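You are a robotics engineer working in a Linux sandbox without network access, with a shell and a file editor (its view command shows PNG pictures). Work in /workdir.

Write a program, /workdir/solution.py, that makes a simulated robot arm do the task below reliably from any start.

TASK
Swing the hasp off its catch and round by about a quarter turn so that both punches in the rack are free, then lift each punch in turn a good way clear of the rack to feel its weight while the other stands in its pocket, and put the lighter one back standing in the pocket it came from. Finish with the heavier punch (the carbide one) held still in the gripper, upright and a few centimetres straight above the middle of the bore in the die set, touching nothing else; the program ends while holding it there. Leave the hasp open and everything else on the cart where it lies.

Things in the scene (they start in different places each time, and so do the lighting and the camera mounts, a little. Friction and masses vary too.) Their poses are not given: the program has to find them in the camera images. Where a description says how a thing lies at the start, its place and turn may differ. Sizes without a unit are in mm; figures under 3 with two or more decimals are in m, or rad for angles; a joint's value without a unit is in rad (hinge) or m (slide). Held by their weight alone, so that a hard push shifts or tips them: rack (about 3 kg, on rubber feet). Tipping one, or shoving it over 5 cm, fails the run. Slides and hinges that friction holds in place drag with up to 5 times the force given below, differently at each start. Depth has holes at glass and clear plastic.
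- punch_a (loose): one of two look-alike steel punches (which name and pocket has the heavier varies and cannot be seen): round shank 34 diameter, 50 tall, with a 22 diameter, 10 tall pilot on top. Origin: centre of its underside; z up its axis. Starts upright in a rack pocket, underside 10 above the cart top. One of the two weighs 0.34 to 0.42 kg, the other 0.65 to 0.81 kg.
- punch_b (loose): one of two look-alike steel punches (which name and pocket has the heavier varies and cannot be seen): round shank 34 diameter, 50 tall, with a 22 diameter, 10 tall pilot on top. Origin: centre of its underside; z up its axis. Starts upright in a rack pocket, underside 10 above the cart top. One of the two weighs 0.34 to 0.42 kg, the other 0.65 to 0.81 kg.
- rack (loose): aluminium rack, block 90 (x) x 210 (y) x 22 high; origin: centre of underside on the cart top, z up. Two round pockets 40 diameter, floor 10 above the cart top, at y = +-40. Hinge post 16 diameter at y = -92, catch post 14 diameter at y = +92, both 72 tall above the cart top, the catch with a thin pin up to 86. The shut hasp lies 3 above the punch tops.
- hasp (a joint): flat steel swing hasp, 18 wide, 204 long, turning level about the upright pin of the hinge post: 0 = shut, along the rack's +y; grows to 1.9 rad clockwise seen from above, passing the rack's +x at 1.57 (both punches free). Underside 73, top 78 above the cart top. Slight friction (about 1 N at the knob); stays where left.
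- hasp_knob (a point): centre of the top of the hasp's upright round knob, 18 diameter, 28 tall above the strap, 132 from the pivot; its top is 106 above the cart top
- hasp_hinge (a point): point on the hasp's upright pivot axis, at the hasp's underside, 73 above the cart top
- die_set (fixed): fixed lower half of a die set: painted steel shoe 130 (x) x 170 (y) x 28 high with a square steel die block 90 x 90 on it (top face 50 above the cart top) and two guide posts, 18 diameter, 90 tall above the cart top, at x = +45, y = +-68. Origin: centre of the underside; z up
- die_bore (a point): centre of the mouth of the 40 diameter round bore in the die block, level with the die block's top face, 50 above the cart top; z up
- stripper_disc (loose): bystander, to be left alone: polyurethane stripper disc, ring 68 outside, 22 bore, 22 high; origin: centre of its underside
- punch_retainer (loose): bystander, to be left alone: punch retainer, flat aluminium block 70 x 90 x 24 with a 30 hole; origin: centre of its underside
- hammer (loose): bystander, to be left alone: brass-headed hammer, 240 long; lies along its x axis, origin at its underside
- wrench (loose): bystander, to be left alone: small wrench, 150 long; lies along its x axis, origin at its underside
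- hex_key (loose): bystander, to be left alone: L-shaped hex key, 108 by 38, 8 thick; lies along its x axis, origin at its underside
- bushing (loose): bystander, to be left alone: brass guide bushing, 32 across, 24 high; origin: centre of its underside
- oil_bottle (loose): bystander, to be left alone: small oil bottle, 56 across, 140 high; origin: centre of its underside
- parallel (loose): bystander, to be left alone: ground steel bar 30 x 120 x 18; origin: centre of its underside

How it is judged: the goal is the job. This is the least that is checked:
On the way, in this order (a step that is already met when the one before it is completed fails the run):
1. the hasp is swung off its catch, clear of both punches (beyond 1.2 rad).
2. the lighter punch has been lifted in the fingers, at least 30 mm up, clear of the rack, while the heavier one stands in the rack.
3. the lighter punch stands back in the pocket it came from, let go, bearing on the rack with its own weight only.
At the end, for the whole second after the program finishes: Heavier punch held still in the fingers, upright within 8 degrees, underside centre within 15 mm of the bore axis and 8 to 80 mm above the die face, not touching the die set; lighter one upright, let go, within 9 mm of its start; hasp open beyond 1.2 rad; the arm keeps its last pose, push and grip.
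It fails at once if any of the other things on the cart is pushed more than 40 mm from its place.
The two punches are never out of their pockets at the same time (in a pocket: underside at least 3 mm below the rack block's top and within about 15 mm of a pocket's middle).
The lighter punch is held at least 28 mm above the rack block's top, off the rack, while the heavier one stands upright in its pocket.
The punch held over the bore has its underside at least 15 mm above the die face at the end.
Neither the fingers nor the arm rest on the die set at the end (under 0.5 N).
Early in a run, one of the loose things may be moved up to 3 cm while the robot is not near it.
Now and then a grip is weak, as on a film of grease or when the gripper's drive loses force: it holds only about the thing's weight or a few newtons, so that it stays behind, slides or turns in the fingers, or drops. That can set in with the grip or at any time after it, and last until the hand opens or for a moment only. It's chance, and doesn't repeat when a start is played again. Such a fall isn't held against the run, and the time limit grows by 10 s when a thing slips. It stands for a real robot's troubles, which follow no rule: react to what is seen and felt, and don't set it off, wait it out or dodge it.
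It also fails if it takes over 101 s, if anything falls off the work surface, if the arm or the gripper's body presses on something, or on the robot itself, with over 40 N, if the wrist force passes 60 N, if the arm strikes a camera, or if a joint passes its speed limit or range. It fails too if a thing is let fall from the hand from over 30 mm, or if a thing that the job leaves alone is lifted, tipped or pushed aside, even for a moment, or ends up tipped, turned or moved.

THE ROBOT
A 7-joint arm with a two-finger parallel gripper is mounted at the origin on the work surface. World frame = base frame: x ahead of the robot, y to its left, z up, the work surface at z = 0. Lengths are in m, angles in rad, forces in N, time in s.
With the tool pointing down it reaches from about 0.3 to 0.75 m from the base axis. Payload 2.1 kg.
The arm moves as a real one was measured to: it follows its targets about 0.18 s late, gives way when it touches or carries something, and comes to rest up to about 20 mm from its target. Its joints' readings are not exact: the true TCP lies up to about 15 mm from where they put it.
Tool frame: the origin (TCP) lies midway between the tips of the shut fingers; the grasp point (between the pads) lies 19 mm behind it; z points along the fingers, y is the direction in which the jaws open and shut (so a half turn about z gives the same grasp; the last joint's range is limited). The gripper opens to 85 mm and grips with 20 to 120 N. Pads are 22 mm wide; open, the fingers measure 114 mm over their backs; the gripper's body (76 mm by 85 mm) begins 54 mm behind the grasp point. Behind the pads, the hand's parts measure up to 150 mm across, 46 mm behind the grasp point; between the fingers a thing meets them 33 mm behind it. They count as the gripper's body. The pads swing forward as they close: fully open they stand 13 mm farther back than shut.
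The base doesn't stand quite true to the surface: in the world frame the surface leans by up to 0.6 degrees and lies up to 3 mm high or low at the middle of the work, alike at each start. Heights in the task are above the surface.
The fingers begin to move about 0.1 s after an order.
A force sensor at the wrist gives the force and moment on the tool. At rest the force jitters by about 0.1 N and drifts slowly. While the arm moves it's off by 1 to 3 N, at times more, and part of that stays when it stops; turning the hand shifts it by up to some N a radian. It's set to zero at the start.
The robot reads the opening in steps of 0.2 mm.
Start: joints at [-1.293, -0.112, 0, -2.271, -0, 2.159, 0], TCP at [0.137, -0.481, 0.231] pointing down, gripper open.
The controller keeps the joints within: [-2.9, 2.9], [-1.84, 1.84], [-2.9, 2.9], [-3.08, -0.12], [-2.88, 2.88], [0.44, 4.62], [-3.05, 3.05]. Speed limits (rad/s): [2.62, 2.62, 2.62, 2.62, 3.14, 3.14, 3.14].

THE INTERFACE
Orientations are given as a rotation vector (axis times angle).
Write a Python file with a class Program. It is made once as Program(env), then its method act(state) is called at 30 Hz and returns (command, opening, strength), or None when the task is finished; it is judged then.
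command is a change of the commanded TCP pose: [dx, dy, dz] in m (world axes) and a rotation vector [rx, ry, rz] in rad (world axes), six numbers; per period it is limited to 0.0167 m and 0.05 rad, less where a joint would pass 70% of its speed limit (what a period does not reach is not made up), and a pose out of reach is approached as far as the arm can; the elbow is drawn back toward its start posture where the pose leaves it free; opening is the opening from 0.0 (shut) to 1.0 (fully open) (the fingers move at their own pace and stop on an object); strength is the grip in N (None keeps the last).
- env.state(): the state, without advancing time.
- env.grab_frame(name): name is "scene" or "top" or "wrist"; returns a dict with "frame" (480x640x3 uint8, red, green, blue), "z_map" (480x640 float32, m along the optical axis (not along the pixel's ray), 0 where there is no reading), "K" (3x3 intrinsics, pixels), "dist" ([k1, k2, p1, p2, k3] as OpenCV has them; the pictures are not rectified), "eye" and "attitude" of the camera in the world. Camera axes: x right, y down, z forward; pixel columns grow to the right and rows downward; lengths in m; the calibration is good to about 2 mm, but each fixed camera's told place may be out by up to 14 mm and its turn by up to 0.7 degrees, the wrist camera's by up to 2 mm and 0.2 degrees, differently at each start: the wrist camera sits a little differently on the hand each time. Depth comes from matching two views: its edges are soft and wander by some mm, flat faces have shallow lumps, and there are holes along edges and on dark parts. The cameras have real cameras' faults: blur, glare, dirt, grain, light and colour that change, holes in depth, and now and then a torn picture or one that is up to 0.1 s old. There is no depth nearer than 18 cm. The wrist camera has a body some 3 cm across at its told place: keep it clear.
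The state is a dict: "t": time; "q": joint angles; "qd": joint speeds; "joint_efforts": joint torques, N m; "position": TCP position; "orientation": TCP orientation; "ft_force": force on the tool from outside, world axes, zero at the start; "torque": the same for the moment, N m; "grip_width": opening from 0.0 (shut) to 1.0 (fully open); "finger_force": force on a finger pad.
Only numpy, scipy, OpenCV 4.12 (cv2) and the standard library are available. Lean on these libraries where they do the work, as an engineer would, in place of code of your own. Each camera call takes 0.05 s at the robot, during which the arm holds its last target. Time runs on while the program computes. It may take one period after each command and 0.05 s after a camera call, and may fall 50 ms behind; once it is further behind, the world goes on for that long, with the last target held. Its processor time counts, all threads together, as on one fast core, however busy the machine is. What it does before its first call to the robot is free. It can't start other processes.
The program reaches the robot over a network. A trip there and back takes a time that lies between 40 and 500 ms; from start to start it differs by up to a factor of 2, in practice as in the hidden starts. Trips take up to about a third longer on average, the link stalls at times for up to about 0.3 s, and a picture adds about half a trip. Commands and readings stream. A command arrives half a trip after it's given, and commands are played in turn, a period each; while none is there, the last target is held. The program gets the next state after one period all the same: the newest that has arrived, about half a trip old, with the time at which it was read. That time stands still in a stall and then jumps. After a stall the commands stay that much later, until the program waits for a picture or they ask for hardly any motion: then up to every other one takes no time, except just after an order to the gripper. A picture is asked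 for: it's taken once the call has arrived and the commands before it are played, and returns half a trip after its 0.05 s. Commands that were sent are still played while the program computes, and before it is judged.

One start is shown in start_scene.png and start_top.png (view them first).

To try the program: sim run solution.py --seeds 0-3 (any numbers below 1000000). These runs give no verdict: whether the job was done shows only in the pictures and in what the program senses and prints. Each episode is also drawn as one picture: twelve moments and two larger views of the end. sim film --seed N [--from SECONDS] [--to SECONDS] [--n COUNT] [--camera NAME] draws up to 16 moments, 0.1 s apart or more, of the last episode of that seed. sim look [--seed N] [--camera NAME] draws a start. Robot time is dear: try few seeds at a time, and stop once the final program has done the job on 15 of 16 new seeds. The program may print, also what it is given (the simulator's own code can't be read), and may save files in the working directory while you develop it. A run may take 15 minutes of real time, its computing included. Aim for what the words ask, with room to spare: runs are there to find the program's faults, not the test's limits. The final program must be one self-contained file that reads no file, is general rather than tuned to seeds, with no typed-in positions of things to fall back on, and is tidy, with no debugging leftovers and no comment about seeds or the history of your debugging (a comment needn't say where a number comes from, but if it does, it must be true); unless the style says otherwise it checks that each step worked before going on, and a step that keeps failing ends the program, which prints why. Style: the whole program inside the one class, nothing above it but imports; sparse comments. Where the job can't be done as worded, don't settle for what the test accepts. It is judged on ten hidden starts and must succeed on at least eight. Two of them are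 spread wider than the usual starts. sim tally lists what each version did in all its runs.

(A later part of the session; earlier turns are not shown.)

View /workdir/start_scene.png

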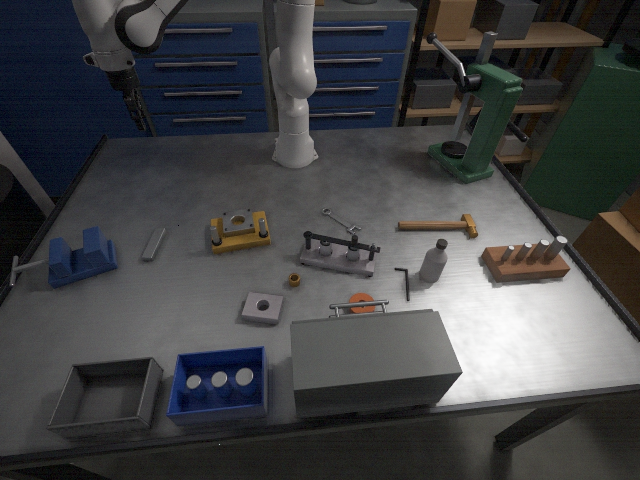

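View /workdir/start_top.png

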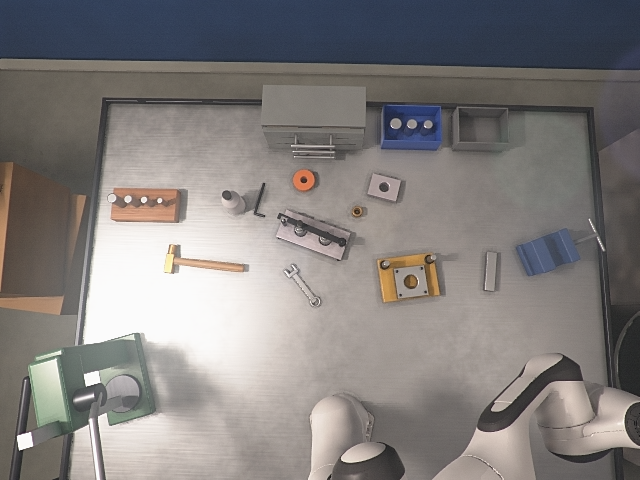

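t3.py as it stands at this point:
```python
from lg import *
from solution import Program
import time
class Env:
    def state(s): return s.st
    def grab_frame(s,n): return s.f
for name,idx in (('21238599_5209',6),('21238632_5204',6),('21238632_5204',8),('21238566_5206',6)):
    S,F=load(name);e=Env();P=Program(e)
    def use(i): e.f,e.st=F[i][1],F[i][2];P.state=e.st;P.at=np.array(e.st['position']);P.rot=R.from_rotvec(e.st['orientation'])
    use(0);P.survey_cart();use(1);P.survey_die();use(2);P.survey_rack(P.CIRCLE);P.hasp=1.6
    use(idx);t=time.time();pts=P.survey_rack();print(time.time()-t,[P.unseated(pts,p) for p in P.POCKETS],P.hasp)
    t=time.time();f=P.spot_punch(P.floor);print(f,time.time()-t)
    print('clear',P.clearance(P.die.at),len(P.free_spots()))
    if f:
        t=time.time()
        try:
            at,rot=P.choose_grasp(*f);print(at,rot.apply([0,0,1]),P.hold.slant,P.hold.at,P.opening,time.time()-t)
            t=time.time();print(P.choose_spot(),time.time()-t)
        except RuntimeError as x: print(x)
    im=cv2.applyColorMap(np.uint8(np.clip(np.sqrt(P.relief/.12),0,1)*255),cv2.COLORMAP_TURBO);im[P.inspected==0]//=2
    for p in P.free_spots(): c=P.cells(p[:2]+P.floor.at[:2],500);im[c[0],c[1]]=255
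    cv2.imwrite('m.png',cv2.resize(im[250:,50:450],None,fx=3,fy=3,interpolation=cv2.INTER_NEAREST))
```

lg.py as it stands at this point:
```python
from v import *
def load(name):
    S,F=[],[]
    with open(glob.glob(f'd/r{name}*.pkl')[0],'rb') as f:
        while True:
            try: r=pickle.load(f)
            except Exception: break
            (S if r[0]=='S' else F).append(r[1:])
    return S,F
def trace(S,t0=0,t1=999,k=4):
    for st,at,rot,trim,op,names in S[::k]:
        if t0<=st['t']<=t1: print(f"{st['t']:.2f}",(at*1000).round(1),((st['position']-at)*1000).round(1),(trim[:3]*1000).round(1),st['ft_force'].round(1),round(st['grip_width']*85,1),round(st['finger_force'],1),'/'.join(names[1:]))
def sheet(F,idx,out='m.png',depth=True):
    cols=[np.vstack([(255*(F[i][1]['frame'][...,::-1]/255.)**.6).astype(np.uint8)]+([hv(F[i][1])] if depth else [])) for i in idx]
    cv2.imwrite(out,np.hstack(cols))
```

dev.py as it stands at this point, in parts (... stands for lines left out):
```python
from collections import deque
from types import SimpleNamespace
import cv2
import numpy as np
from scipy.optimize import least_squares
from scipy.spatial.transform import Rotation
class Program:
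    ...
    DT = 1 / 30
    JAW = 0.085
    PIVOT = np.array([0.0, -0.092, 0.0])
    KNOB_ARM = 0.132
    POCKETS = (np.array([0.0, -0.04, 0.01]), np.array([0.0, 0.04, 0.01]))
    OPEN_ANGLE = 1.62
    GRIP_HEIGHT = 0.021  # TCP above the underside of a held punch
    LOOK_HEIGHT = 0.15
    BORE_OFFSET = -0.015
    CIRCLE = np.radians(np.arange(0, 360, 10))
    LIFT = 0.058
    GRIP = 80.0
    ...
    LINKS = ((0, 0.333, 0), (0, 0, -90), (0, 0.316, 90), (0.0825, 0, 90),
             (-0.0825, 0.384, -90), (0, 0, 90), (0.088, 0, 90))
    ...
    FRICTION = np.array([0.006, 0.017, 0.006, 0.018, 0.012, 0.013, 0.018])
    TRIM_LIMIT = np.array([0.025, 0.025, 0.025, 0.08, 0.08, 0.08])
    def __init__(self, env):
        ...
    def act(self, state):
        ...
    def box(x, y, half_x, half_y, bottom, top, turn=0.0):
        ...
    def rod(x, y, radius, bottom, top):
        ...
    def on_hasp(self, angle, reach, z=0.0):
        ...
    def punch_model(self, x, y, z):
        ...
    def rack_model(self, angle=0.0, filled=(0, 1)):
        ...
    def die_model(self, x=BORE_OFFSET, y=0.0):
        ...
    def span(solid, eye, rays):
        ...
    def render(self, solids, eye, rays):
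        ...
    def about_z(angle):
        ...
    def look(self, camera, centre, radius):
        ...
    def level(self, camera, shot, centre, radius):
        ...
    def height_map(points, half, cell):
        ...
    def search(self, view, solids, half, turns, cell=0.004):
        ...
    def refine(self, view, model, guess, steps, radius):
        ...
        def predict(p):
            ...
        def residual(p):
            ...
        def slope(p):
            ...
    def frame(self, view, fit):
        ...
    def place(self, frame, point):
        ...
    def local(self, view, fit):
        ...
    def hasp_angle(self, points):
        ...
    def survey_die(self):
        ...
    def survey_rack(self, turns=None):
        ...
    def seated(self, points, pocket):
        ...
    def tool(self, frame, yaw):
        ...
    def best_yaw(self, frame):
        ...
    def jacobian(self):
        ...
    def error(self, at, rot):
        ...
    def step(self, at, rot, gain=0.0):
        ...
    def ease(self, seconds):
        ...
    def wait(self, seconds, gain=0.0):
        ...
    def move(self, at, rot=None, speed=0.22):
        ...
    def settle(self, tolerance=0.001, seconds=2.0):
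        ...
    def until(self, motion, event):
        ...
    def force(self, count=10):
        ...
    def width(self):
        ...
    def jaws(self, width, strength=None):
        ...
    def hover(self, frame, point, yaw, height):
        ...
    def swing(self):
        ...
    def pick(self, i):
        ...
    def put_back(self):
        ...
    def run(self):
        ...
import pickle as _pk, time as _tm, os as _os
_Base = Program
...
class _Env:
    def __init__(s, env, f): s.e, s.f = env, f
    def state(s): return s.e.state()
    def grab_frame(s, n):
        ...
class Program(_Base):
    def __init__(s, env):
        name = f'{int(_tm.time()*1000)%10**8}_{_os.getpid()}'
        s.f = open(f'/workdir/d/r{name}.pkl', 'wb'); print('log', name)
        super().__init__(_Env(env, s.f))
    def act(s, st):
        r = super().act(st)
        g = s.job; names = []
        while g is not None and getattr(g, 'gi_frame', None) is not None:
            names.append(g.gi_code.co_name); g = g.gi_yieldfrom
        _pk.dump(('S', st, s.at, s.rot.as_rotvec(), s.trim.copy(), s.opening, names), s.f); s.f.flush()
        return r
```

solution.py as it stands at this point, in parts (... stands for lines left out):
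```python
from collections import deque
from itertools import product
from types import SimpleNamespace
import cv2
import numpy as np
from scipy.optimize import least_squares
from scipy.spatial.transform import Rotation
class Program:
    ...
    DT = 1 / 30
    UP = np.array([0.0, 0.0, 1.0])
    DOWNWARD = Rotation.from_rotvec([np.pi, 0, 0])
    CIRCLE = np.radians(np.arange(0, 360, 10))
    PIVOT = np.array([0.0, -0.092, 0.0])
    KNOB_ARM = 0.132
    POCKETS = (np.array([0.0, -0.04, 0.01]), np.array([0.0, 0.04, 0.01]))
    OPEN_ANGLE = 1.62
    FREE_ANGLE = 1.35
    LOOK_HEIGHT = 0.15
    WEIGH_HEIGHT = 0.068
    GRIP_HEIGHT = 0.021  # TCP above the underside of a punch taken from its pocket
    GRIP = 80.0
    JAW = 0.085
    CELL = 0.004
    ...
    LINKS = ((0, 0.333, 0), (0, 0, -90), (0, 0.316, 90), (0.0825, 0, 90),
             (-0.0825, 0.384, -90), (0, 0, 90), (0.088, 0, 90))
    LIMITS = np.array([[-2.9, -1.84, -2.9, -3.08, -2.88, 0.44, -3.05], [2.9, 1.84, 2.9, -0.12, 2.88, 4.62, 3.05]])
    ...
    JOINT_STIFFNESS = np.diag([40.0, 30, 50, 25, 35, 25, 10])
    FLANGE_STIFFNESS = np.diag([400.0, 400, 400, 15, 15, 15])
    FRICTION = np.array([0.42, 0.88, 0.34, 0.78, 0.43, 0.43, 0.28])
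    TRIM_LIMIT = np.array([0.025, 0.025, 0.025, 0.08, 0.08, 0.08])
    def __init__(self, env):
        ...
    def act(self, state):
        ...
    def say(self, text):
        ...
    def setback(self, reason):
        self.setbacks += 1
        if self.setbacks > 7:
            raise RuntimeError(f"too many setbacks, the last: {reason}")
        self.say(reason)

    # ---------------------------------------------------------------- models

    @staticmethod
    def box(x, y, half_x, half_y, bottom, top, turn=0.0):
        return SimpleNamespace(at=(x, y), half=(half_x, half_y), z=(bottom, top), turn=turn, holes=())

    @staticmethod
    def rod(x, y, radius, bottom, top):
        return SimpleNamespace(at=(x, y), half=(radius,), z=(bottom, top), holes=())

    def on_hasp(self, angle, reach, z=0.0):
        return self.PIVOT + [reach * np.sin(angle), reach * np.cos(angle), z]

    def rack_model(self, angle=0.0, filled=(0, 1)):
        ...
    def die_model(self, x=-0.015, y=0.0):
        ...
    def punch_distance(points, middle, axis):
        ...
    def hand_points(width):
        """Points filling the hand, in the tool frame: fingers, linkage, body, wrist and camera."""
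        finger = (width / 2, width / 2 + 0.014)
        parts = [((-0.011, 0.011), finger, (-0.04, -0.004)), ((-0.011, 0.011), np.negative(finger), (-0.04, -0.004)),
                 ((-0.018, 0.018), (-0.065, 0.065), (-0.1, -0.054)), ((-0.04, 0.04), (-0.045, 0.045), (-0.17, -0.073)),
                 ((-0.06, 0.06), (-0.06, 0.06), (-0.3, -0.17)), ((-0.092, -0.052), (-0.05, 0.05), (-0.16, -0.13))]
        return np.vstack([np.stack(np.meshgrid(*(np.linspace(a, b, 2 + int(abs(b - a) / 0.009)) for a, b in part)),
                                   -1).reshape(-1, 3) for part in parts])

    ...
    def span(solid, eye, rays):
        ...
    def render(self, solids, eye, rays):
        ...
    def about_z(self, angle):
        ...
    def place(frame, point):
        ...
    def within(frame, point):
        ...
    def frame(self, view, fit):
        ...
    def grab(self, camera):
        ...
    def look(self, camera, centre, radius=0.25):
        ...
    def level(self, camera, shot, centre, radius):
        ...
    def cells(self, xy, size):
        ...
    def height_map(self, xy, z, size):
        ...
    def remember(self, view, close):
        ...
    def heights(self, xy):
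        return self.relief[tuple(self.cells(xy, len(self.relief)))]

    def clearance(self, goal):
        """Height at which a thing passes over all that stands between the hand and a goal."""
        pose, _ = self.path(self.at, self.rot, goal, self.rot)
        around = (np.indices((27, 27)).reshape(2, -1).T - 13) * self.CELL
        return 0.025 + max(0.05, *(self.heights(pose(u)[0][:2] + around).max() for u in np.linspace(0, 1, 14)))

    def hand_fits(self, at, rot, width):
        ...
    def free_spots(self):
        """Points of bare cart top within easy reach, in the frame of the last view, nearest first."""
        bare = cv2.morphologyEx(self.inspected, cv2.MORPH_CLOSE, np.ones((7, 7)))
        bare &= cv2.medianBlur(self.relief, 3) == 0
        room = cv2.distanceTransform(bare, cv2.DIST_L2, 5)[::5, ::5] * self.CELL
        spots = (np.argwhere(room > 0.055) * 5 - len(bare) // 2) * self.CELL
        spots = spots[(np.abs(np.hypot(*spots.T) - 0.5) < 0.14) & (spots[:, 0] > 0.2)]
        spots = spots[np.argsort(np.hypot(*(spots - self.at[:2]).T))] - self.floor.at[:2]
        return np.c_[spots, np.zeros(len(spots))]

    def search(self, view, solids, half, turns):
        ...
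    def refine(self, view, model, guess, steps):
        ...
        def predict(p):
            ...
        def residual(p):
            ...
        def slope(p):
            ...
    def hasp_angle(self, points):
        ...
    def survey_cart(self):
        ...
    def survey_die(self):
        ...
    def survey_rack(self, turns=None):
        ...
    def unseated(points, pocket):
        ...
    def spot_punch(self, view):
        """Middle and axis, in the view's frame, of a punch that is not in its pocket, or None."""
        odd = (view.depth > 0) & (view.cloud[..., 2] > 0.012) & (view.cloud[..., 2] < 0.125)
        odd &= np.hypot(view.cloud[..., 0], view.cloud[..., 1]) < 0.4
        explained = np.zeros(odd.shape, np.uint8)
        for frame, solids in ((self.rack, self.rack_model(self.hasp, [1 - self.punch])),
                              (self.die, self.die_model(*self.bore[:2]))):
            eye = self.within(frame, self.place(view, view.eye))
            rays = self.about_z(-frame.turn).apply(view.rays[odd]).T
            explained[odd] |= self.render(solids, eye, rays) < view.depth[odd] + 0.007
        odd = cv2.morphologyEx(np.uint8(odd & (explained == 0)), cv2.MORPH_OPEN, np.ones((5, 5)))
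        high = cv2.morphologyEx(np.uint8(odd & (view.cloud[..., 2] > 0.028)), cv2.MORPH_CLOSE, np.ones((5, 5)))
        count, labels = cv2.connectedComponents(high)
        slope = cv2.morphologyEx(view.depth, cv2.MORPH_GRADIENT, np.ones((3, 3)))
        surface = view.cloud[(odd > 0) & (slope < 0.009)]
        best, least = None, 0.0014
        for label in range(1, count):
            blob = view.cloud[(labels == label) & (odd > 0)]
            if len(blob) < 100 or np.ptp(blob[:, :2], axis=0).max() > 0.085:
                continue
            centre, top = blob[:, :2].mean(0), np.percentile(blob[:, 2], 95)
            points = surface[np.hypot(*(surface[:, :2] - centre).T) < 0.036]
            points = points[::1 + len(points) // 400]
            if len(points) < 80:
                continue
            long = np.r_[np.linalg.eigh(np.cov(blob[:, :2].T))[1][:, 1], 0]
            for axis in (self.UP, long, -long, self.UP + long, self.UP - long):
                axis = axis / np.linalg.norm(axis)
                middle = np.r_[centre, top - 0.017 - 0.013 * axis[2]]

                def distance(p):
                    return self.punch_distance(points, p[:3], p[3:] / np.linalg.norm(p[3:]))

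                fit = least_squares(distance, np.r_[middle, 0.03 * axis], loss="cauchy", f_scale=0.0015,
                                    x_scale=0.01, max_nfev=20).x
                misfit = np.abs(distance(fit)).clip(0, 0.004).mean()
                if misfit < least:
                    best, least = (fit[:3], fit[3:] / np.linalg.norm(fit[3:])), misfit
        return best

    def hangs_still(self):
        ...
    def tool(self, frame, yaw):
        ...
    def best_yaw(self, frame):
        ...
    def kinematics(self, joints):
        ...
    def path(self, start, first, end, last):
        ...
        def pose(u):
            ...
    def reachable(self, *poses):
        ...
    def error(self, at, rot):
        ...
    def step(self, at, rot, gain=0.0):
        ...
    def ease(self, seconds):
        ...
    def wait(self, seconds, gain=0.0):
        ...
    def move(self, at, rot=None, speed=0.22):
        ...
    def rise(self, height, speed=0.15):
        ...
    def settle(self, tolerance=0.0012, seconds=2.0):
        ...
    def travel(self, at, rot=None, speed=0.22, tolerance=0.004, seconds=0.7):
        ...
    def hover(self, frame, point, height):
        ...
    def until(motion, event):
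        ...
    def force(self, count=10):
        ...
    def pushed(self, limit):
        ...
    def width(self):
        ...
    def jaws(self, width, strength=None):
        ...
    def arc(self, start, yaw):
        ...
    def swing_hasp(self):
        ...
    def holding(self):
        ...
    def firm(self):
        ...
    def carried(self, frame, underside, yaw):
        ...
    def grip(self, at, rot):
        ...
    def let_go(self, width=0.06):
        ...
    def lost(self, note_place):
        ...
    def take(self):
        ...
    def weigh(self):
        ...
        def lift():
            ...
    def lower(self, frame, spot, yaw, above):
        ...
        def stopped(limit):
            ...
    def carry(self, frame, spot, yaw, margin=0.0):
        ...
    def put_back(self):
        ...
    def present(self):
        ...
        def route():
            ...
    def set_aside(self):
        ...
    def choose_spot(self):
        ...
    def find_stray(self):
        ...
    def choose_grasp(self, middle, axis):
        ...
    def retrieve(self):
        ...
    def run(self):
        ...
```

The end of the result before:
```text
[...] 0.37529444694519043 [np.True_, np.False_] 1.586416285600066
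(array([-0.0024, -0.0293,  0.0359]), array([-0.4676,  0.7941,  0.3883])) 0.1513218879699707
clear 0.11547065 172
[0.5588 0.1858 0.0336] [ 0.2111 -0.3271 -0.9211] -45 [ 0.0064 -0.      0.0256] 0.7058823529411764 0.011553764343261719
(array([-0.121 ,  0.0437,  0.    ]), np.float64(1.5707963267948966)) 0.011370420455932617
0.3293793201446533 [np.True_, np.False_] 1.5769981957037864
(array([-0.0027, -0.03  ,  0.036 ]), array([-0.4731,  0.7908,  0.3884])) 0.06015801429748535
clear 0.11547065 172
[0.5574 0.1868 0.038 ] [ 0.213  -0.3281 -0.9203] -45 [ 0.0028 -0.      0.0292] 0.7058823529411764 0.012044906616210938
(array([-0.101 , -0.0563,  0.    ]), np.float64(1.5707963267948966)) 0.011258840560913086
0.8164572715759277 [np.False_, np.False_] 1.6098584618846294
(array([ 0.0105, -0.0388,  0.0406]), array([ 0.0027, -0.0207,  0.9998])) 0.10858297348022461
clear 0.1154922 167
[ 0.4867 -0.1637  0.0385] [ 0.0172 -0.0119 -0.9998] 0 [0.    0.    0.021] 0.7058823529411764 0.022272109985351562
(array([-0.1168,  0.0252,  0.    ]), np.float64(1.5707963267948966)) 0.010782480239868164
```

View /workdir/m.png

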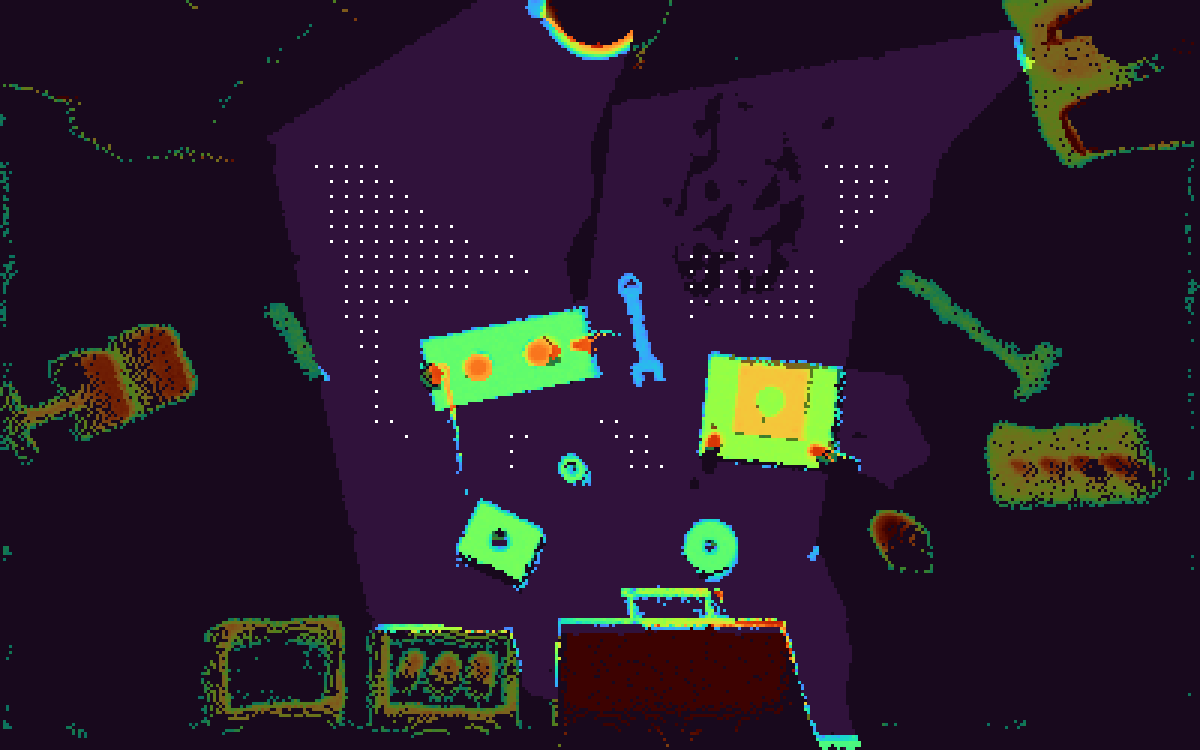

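```bash
cd /workdir; python3 - <<'E'
s=open('solution.py').read()
s=s.replace('''        return self.relief[tuple(self.cells(xy, len(self.relief)))]
''','''        """Heights from the map, with the fitted models added: the dark hasp hardly shows in it."""
        heights = self.relief[tuple(self.cells(xy, len(self.relief)))]
        for frame, solids in self.known_things():
            x, y = self.about_z(-frame.turn).as_matrix()[:2, :2] @ (xy - frame.at[:2]).T
            heights = np.maximum(heights, 1 - self.render(solids, (x, y, 1.0), -self.UP))
        return heights
''')
s=s.replace('''        for frame, solids in ((self.rack, self.rack_model(self.hasp, [1 - self.punch])),
                              (self.die, self.die_model(*self.bore[:2]))):
''','''        for frame, solids in self.known_things():
''')
s=s.replace('''    @staticmethod
    def punch_distance''','''    def known_things(self):
        return (self.rack, self.rack_model(self.hasp, [1 - self.punch])), (self.die, self.die_model(*self.bore[:2]))

    @staticmethod
    def punch_distance''')
a=s.index("        bare = cv2.morph");b=s.index("        spots = spots[(np.abs")
s=s[:a]+'''        size = len(self.relief)
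        grid = (np.indices((size, size)).transpose(1, 2, 0) - size // 2) * self.CELL
        heights = np.float32(self.heights(grid.reshape(-1, 2))).reshape(size, size)
        bare = cv2.morphologyEx(self.inspected, cv2.MORPH_CLOSE, np.ones((7, 7))) & (cv2.medianBlur(heights, 3) < 0.001)
        spots = grid[::5, ::5][cv2.distanceTransform(bare, cv2.DIST_L2, 5)[::5, ::5] * self.CELL > 0.06]
'''+s[b:]
s=s.replace('''        return 0.025 + max(0.05, *(self.heights(pose(u)[0][:2] + around).max() for u in np.linspace(0, 1, 14)))''','''        corridor = np.vstack([pose(u)[0][:2] + around for u in np.linspace(0, 1, 14)])
        return max(self.heights(corridor).max(), 0.05) + 0.025''')
s=s.replace('''        finger = (width / 2, width / 2 + 0.014)
        parts = [((-0.011, 0.011), finger, (-0.04, -0.004)), ((-0.011, 0.011), np.negative(finger), (-0.04, -0.004)),
                 ((-0.018, 0.018),''','''        finger = (width / 2, width / 2 + 0.017)
        parts = [((-0.012, 0.012), finger, (-0.054, -0.004)), ((-0.012, 0.012), np.negative(finger), (-0.054, -0.004)),
                 ((-0.022, 0.022),''')
open('solution.py','w').write(s)
s=open('wrap.txt').read()
s=s.replace("    def act(s, st):","""    def lower(s, *a):
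        gap = yield from super().lower(*a)
        s.say(f'  dbg lower gap {gap*1000:.1f} err {s.error(s.at,s.rot)[:2]*1000} F {s.force(3)-s.tare}')
        return gap
    def survey_rack(s, *a):
        p = super().survey_rack(*a)
        off = []
        for k in s.POCKETS:
            d = p - k; m = (np.hypot(d[:,0], d[:,1]) < .018) & (abs(d[:,2]-.06) < .0025)
            off.append((d[m,:2].mean(0)*1000).round(1) if m.sum() > 20 else None)
        s.say(f'  dbg rack {s.rack.at} {s.rack.turn:.3f} hasp {s.hasp:.3f} punches {off} lag {s.lag:.2f}')
        return p
    def act(s, st):""")
open('wrap.txt','w').write(s)
E
OMP_NUM_THREADS=1 python3 t3.py | grep -v array; cat solution.py wrap.txt > dev.py; sim run dev.py --seeds 3-6
```

```text
0.25998353958129883 [np.True_, np.False_] 1.575759720927463
clear 0.10996161550283431 164
[0.4842 0.1394 0.0384] [-0.1137 -0.0247 -0.9932] -60 [ 0.0035 -0.      0.03  ] 0.7058823529411764 0.03267192840576172
0.3166348934173584 [np.True_, np.False_] 1.586416285600066
clear 0.11547064930200576 153
[0.5588 0.1858 0.0336] [ 0.2111 -0.3271 -0.9211] -45 [ 0.0064 -0.      0.0256] 0.7058823529411764 0.016746997833251953
0.3323211669921875 [np.True_, np.False_] 1.5769981957037864
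clear 0.11547064930200576 149
[0.5585 0.1852 0.0334] [ 0.213  -0.3281 -0.9203] -45 [ 0.0064 -0.      0.0256] 0.7058823529411764 0.015758752822875977
0.8126070499420166 [np.False_, np.False_] 1.6098584618846294
clear 0.11549220383167266 138
[ 0.4867 -0.1637  0.0385] [ 0.0172 -0.0119 -0.9998] 0 [0.    0.    0.021] 0.7058823529411764 0.030228137969970703
seed 3: ran (52.83 s, 2.12 s of it while the program computed)
  peaks (forces smoothed over 0.04 s; joint_speed as a share of its limit): {'wrist_N': 10.16, 'joint_speed': 0.35}
  printed:
    log 21825829_9662
      8.0 s    dbg rack [0.5608 0.2162 0.0046] 0.103 hasp 0.034 punches [None, array([-6.9, -3.9])] lag 0.26
     18.1 s    dbg rack [0.5602 0.2161 0.0047] 0.106 hasp 1.556 punches [array([-0.1, -0.7]), array([ 0.3, -1.5])] lag 0.27
     23.4 s  punch 0 weighs 7.5 N
     26.9 s    dbg lower gap 0.8 err [-0.1613 -0.4495] F [-1.7782 -0.4218 -3.593 ]
     30.2 s    dbg rack [0.5609 0.217  0.0052] 0.114 hasp 1.575 punches [array([ 1.9, -0. ]), array([-0.1, -0.5])] lag 0.27
     35.9 s  punch 1 weighs 3.5 N
     39.8 s    dbg lower gap 2.5 err [-0.379  -0.5266] F [-0.4801 -0.216   0.0964]
     42.8 s    dbg rack [0.5623 0.2164 0.0049] 0.092 hasp 1.542 punches [array([ 1.6, -0.8]), array([ 0.5, -2.3])] lag 0.27
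     47.3 s  punch 0 weighs 7.6 N
     51.4 s  holding the heavier punch over the bore
seed 4: ran (42.75 s, 1.83 s of it while the program computed)
  peaks (forces smoothed over 0.04 s; joint_speed as a share of its limit): {'wrist_N': 7.82, 'joint_speed': 0.37}
  printed:
    log 21825885_9658
      9.3 s    dbg rack [ 0.6065 -0.2223  0.0058] 6.078 hasp 0.058 punches [array([-8.9,  0.9]), array([-4.7, -2. ])] lag 0.26
     19.3 s    dbg rack [ 0.6057 -0.2226  0.0048] 6.075 hasp 1.626 punches [array([-0.1, -0.9]), array([ 0.2, -1.8])] lag 0.27
     25.0 s  punch 0 weighs 3.9 N
     28.7 s    dbg lower gap 0.8 err [-0.5856 -0.4637] F [-0.8147  0.0685  0.2172]
     31.9 s    dbg rack [ 0.6076 -0.2219  0.0059] 6.084 hasp 1.631 punches [array([1.7, 0.1]), array([-0.3, -0.9])] lag 0.27
     36.6 s  punch 1 weighs 6.8 N
     41.4 s  holding the heavier punch over the bore
seed 5: ran (53.28 s, 2.03 s of it while the program computed)
  peaks (forces smoothed over 0.04 s; joint_speed as a share of its limit): {'wrist_N': 10.16, 'joint_speed': 0.34}
  printed:
    log 21825828_9663
      8.2 s    dbg rack [0.4879 0.1724 0.0064] 5.885 hasp 0.029 punches [None, array([-8. , -2.3])] lag 0.27
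     18.3 s    dbg rack [0.4876 0.1731 0.0064] 5.887 hasp 1.590 punches [array([ 0. , -0.6]), array([ 0.6, -3.1])] lag 0.29
     24.0 s  punch 0 weighs 7.7 N
     26.7 s    dbg lower gap 0.9 err [-0.7393 -0.7423] F [-1.1056  0.051  -2.9389]
     29.6 s    dbg rack [0.4887 0.174  0.0061] 5.889 hasp 1.583 punches [array([1.9, 0.6]), array([ 0. , -1.6])] lag 0.28
     35.1 s  punch 1 weighs 3.4 N
     39.3 s    dbg lower gap 1.7 err [0.8942 0.0806] F [-0.7494 -0.2094  0.5105]
     42.1 s    dbg rack [0.4891 0.1727 0.0065] 5.882 hasp 1.591 punches [array([ 1.4, -0. ]), array([ 1.5, -5.5])] lag 0.28
     46.7 s  punch 0 weighs 7.7 N
     51.9 s  holding the heavier punch over the bore
seed 6: ran (44.68 s, 1.81 s of it while the program computed)
  peaks (forces smoothed over 0.04 s; joint_speed as a share of its limit): {'wrist_N': 8.74, 'joint_speed': 0.4}
  printed:
    log 21825952_9659
      8.3 s    dbg rack [ 0.4769 -0.1252  0.0057] 0.205 hasp 0.012 punches [None, None] lag 0.29
     18.8 s    dbg rack [ 0.4759 -0.1256  0.0054] 0.210 hasp 1.609 punches [array([ 0.1, -0.6]), array([ 0.5, -0.9])] lag 0.31
     24.7 s  punch 0 weighs 3.9 N
     28.3 s    dbg lower gap 0.5 err [-1.3154  0.8623] F [-0.5562  0.3596  0.3551]
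     31.5 s    dbg rack [ 0.4777 -0.1243  0.0062] 0.212 hasp 1.616 punches [array([ 1.9, -0.9]), array([-0.1,  0.1])] lag 0.31
     37.9 s  punch 1 weighs 7.7 N
     43.2 s  holding the heavier punch over the bore
seed 3 drawn, picture: /workdir/pics/film_12_3.png
seed 4 drawn, picture: /workdir/pics/film_12_4.png
seed 5 drawn, picture: /workdir/pics/film_12_5.png
seed 6 drawn, picture: /workdir/pics/film_12_6.png
4 run
```

```bash
cd /workdir; cat > t4.py <<'E'
from lg import *
from solution import Program
import time,solution
from t3env import Env
for name in ('21825829_9662','21825828_9663','21825885_9658'):
    S,F=load(name);e=Env();P=Program(e)
    def use(i): e.f,e.st=F[i][1],F[i][2];P.state=e.st;P.at=np.array(e.st['position']);P.rot=R.from_rotvec(e.st['orientation'])
    use(0);P.survey_cart();use(1);P.survey_die();use(2);P.survey_rack(P.CIRCLE);P.hasp=1.6
    for i in (3,4,5)[:2+(name[-1]!='8')]:
        use(i);P.survey_rack();v=P.floor;out=[];t=time.time()
        for d in (-.05,0,.05):
            f=P.refine(v,P.rack_model,np.array([d/20,-d/20,P.rack.turn+d,P.hasp+d]),[.001,.001,.01,.01]);out.append(f)
        print(i,P.rack.turn,*out,round((time.time()-t)/3,2))
    print([ (round(s['t'],1)) for n,f,s in F])
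E
cat > t3env.py <<'E'
class Env:
    def state(s): return s.st
    def grab_frame(s,n): return s.f
E
OMP_NUM_THREADS=1 python3 t4.py; python3 -c "
from lg import *
S,F=load('21825829_9662');sheet(F,[3,5,6]);trace(S,18,28,4)"
```

View /workdir/m.png

```text
3 0.10490524440186146 [-0.0006 -0.0001  0.1046  1.5546] [-0.0005 -0.0001  0.1046  1.5689] [-0.0006 -0.0001  0.1052  1.5724] 0.21
4 0.11362868162446513 [0.0006 0.0009 0.1135 1.5743] [0.0006 0.0009 0.1139 1.5745] [0.0006 0.0009 0.114  1.576 ] 0.38
5 0.09200162584040941 [ 0.0016 -0.0007  0.0867  1.5337] [ 0.0015 -0.0007  0.0889  1.538 ] [ 0.0015 -0.0007  0.0901  1.551 ] 0.19
[0.1, 5.0, 8.0, 18.1, 30.2, 42.8, 50.6, 51.2]
3 5.88661084921175 [-0.0004  0.0007  5.8866  1.5911] [-0.0004  0.0007  5.8872  1.5924] [-0.0004  0.0007  5.8868  1.5922] 0.22
4 5.888949217814768 [0.0012 0.001  5.8886 1.5823] [0.0012 0.001  5.889  1.5896] [0.0013 0.0009 5.8893 1.586 ] 0.4
5 5.882330472283298 [ 0.0004 -0.0012  5.8791  1.5945] [ 0.0004 -0.0012  5.8816  1.5897] [ 0.0004 -0.0013  5.8863  1.5919] 0.14
[0.1, 5.1, 8.2, 18.3, 29.6, 42.1, 51.1, 51.7]
3 6.0751726012213805 [-0.0008 -0.0003  6.074   1.6265] [-0.0007 -0.0003  6.0744  1.6256] [-0.0007 -0.0004  6.0751  1.626 ] 0.22
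4 6.083658478928529 [0.0018 0.0007 6.0824 1.6218] [0.0019 0.0007 6.0838 1.6377] [0.0019 0.0007 6.0843 1.6373] 0.46
[0.1, 6.0, 9.3, 19.3, 31.9, 40.6, 41.2]
18.30 [561.8 177.1 153.9] [-2.   0.6  1.6] [-0.5 -1.3  5.8] [-0.  -0.3 -0.1] 60.0 0.0 take/grip/until
18.43 [561.9 177.  146.9] [-2.   0.5  8.6] [-0.3 -1.3  5.7] [-0.  -0.4  0. ] 60.0 0.0 take/grip/until
18.57 [562.1 177.  133.6] [-2.2  0.3 21.5] [-0.3 -1.4  5.7] [ 0.1 -0.3  0.2] 60.0 0.0 take/grip/until
18.70 [562.4 176.9 115.7] [-2.8  0.1 36.1] [-0.2 -1.4  5.6] [-0.6  0.1  0.3] 60.0 0.0 take/grip/until
18.83 [562.8 176.8  95.4] [-3.2 -0.2 46.3] [-0.2 -1.3  5.6] [-0.4 -0.6  0.8] 60.0 0.0 take/grip/until
18.97 [563.1 176.7  75.1] [-3.4 -0.4 49.5] [-0.2 -1.3  5.5] [-0.3  0.1  0.8] 60.0 0.0 take/grip/until
19.10 [563.5 176.6  57.2] [-3.6 -0.5 46.1] [-0.1 -1.3  5.4] [-0.6 -0.3 -0.2] 60.0 0.0 take/grip/until
19.23 [563.7 176.5  44. ] [-3.7 -0.8 37.3] [-0.1 -1.3  5.3] [-0.4 -0.9 -0.3] 60.0 0.0 take/grip/until
19.37 [563.8 176.5  36.9] [-3.8 -1.  24.7] [-0.  -1.3  5.2] [-0.4 -0.6 -0.4] 60.0 0.0 take/grip/until
19.50 [563.8 176.4  36. ] [-4.  -1.1 10.5] [ 0.2 -1.2  5. ] [ 0.  -0.7 -0.8] 60.0 0.0 take/grip/until
19.63 [563.8 176.4  36. ] [-4.5 -1.4  1.1] [ 0.6 -1.1  4.9] [-0.1 -0.3 -0.4] 60.0 0.0 take/grip/until
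19.77 [563.8 176.4  36. ] [-4.7 -1.5 -2. ] [ 1.2 -0.9  5.1] [-0.2 -0.4 -0.2] 60.0 0.0 take/grip/until
19.90 [563.8 176.4  36. ] [-4.  -1.5 -1.6] [ 2.  -0.6  5.5] [-0.4 -0.2  0.1] 60.0 0.0 take/grip/until
20.03 [563.8 176.4  36. ] [-2.2 -1.1 -0.3] [ 2.5 -0.4  5.6] [-0.6 -0.2 -0.1] 60.0 0.0 take/grip/until
20.17 [563.8 176.4  36. ] [-0.5 -0.8  0.8] [ 2.7 -0.3  5.5] [-0.4 -0.4 -0.3] 60.0 0.0 take/grip/until
20.30 [563.8 176.4  36. ] [ 0.4 -0.8  1.4] [ 2.7 -0.1  5.3] [-0.5 -0.2 -0.2] 60.0 0.0 take/grip/until
20.44 [563.8 176.4  36. ] [ 0.5 -0.9  1.7] [2.6 0.  5. ] [-0.6 -0.3 -0.3] 60.0 0.0 take/grip/until
20.57 [563.8 176.4  36. ] [ 0.5 -1.   1.6] [2.5 0.2 4.7] [-0.4 -0.3 -0.2] 60.0 0.0 take/grip/until
20.70 [563.8 176.4  36. ] [ 0.5 -1.1  1.4] [2.4 0.4 4.5] [-0.6 -0.4 -0.1] 60.0 0.0 take/grip/until
20.83 [563.8 176.4  36. ] [ 0.4 -1.   1. ] [2.3 0.6 4.3] [-0.4 -0.4 -0.2] 60.0 0.0 take/grip/until
20.97 [563.8 176.4  36. ] [ 0.3 -0.6  0.7] [2.3 0.7 4.1] [-0.3 -0.2 -0.3] 60.0 0.0 take/grip/until
21.10 [563.8 176.4  36. ] [ 0.2 -0.3  0.4] [2.3 0.7 4.1] [-0.4 -0.3 -0.1] 60.0 0.0 take/grip/wait
21.23 [563.8 176.4  36. ] [ 0.1 -0.   0.2] [2.3 0.7 4.1] [-0.3 -0.3 -0.1] 60.0 0.0 take/grip/jaws
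21.37 [563.8 176.4  36. ] [0.1 0.1 0.2] [2.3 0.7 4.1] [-0.3 -0.3 -0.1] 59.4 0.0 take/grip/jaws
21.50 [563.8 176.4  36. ] [0.1 0.1 0.2] [2.3 0.7 4.1] [-0.3 -0.4 -0.2] 40.6 0.0 take/grip/jaws
21.63 [563.8 176.4  36. ] [-0.1  0.3  0.5] [2.3 0.7 4.1] [-0.8 -0.4 -0.3] 31.7 80.6 take/grip/jaws
21.77 [563.8 176.5  38.7] [-0.   0.2 -2.2] [2.3 0.7 4. ] [-0.9 -0.5  1. ] 31.7 80.5 weigh/until
21.90 [563.6 176.5  46.2] [ 0.3  0.3 -9.6] [2.3 0.7 4. ] [-1.2 -0.6 -1.5] 31.7 80.4 weigh/until
22.03 [563.4 176.6  57.1] [  0.5   0.2 -20.4] [2.3 0.7 4. ] [-0.3 -0.2 -6.5] 31.7 79.8 weigh/until
22.18 [563.1 176.6  69.5] [ -0.   -0.2 -31.6] [2.3 0.7 4.2] [-0.4 -0.5 -8.4] 31.7 79.8 weigh/until
22.30 [562.9 176.7  81.1] [ -0.3  -0.6 -37. ] [2.3 0.7 4.4] [-0.8 -0.3 -8.3] 31.7 79.8 weigh/until
22.43 [562.7 176.7  89.6] [ -0.   -0.9 -33.1] [2.3 0.7 4.6] [-0.5 -0.5 -7.7] 31.7 79.8 weigh/until
22.57 [562.6 176.7  93.5] [  0.2  -1.1 -22.6] [2.3 0.7 5. ] [-0.4 -0.3 -7. ] 31.7 79.8 weigh/until
22.70 [562.6 176.7  93.7] [  0.2  -1.3 -10.6] [2.3 0.8 5.5] [-0.4 -0.4 -6.6] 31.7 79.8 weigh/until
22.83 [562.6 176.7  93.7] [ 0.1 -1.1 -3.5] [2.3 1.  6. ] [-0.3 -0.5 -7. ] 31.7 79.8 weigh/until
22.97 [562.6 176.7  93.7] [ 0.1 -0.7 -1.9] [2.3 1.1 6.3] [ 0.1 -0.3 -7.4] 31.7 79.8 weigh/until
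23.10 [562.6 176.7  93.7] [-0.1 -0.5 -1.9] [2.3 1.1 6.3] [-0.2 -0.3 -7.6] 31.7 79.8 weigh/until
23.23 [562.6 176.7  93.7] [-0.2 -0.2 -1.9] [2.3 1.1 6.3] [-0.1 -0.2 -7.7] 31.7 79.8 weigh/until
23.37 [562.6 176.7  93.7] [-0.2 -0.2 -1.9] [2.3 1.1 6.3] [-0.1 -0.3 -7.6] 31.7 79.8 weigh/until
23.50 [562.7 176.7  89.6] [-0.3 -0.2  2.1] [2.3 1.1 6.5] [-0.  -0.4 -7.8] 31.7 79.8 put_back/lower/lower/until
23.63 [562.9 176.7  79.1] [-0.5 -0.2 12.6] [2.3 1.1 6.6] [-0.1 -0.3 -7.6] 31.7 79.8 put_back/lower/lower/until
23.77 [563.2 176.6  66.6] [-0.7 -0.2 25.1] [2.3 1.1 6.6] [-0.3 -0.4 -7.2] 31.7 79.8 put_back/lower/lower/until
23.90 [563.4 176.6  57.3] [ 0.1 -0.  30.7] [2.3 1.1 6.5] [-0.   0.1 -6.3] 31.7 79.8 put_back/lower/lower/until
24.03 [563.4 176.5  55. ] [ 0.4 -0.1 22.3] [2.3 1.1 6.1] [ 0.3  0.1 -7.1] 31.7 79.8 put_back/lower/lower/until
24.17 [563.4 176.5  55. ] [ 0.1 -0.6  9. ] [2.3 1.2 5.4] [-0.1 -0.6 -8.1] 31.7 79.8 put_back/lower/lower/until
24.30 [563.4 176.5  55. ] [-0.6 -1.  -0.1] [2.3 1.3 5.2] [-0.4 -0.2 -8.5] 31.7 79.8 put_back/lower/lower/until
24.43 [563.4 176.5  55. ] [-0.9 -1.1 -2.2] [2.4 1.5 5.5] [-0.7 -0.4 -7.5] 31.7 79.8 put_back/lower/lower/until
24.57 [563.4 176.5  55. ] [-0.5 -1.  -2.1] [2.5 1.7 5.9] [-0.3 -0.3 -7.6] 31.7 79.8 put_back/lower/lower/until
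24.70 [563.4 176.5  55. ] [-0.4 -1.  -2. ] [2.6 1.8 6.3] [-0.1 -0.4 -7.4] 31.7 79.8 put_back/lower/lower/until
24.83 [563.4 176.5  55. ] [-0.5 -1.  -2.1] [2.7 2.  6.6] [-0.3 -0.3 -7.5] 31.7 79.8 put_back/lower/lower/until
24.97 [563.4 176.5  55. ] [-0.4 -0.9 -2. ] [2.8 2.2 7. ] [-0.3 -0.3 -7.6] 31.7 79.8 put_back/lower/lower/until
25.10 [563.4 176.5  55. ] [-0.3 -0.6 -1.5] [2.8 2.3 7.3] [-0.3 -0.1 -7.5] 31.7 79.8 put_back/lower/lower/until
25.23 [563.4 176.5  55. ] [ 0.3 -0.2 -0.2] [2.8 2.4 7.4] [-0.2 -0.1 -7.7] 31.7 79.8 put_back/lower/lower/until
25.37 [563.5 176.5  52.3] [0.8 0.1 4. ] [2.8 2.4 7.4] [-0.1 -0.3 -7.4] 31.7 79.8 put_back/lower/lower
25.50 [563.5 176.5  49.7] [1.  0.2 7.3] [2.6 2.3 7.4] [-0.3 -0.4 -7.6] 31.7 79.8 put_back/lower/lower
25.63 [563.6 176.5  47. ] [0.9 0.2 9.8] [2.5 2.3 7.4] [-0.  -0.4 -7.4] 31.7 79.8 put_back/lower/lower
25.77 [563.7 176.5  44.3] [ 0.2  0.1 10.9] [2.5 2.3 7.4] [-0.3 -0.2 -7.2] 31.7 79.8 put_back/lower/lower
25.90 [563.7 176.5  41.7] [-0.3  0.2 10.8] [2.5 2.3 7.4] [-0.2 -0.5 -7.2] 31.7 79.8 put_back/lower/lower
26.03 [563.8 176.5  39. ] [-0.6  0.5 10.2] [2.5 2.2 7.4] [-0.4 -0.4 -7.6] 31.7 79.8 put_back/lower/lower
26.17 [563.8 176.4  36.3] [-0.9  0.7  9.8] [2.6 2.2 7.4] [-0.  -0.1 -7.3] 31.7 79.8 put_back/lower/lower
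26.30 [563.9 176.4  33.7] [-1.1  0.7  9.7] [2.7 2.1 7.4] [-0.2 -0.2 -7.6] 31.7 79.8 put_back/lower/lower
26.43 [563.9 176.4  31. ] [-0.9  0.6  9.9] [2.8 2.  7.4] [-0.2 -0.3 -7.3] 31.7 79.8 put_back/lower/lower
26.57 [564.  176.4  28.3] [-0.5  0.4 10. ] [2.8 2.  7.4] [-0.5 -0.4 -7.3] 31.7 79.8 put_back/lower/lower
26.70 [564.  176.4  27.7] [0.1 0.4 9.2] [2.8 2.  7.4] [-1.6 -0.4 -6.5] 31.7 79.9 put_back/lower/lower/wait
26.83 [564.  176.4  27.7] [0.  0.4 9.1] [2.8 2.  7.4] [-2.1 -0.7 -3.7] 31.7 80.2 put_back/lower/lower/wait
26.97 [563.9 176.4  33.8] [0.2 0.4 3. ] [2.8 2.  7.4] [-2.1 -0.7 -3.7] 31.7 80.2 put_back/let_go/jaws
27.10 [563.9 176.4  33.8] [0.2 0.4 2.9] [2.8 2.  7.4] [-1.7 -0.5 -5.8] 32.2 52.2 put_back/let_go/jaws
27.23 [563.9 176.4  33.8] [1.2 0.6 3.4] [2.8 2.  7.4] [-0.3 -0.2  0.1] 51.0 0.0 put_back/let_go/jaws
27.37 [563.9 176.4  33.8] [1.6 0.6 3.7] [2.8 2.  7.4] [-0.4 -0.4 -0.1] 60.0 0.0 put_back/let_go/jaws
27.50 [563.8 176.5  37.4] [1.7 0.5 0.1] [2.7 1.9 7.2] [-0.4 -0.3 -0.3] 60.0 0.0 put_back/let_go/rise/move
27.63 [563.5 176.5  52.8] [  2.    0.4 -15.3] [2.6 1.9 6.9] [-0.4 -0.4 -0.3] 60.0 0.0 put_back/let_go/rise/move
27.77 [563.  176.7  76.9] [  2.7   0.4 -39. ] [2.6 1.9 6.9] [-0.6 -0.6 -0.7] 60.0 0.0 put_back/let_go/rise/move
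27.90 [562.4 176.8 104.7] [  2.7  -0.1 -60. ] [2.6 1.9 6.9] [-0.   0.3 -1.9] 60.0 0.0 put_back/let_go/rise/move
```

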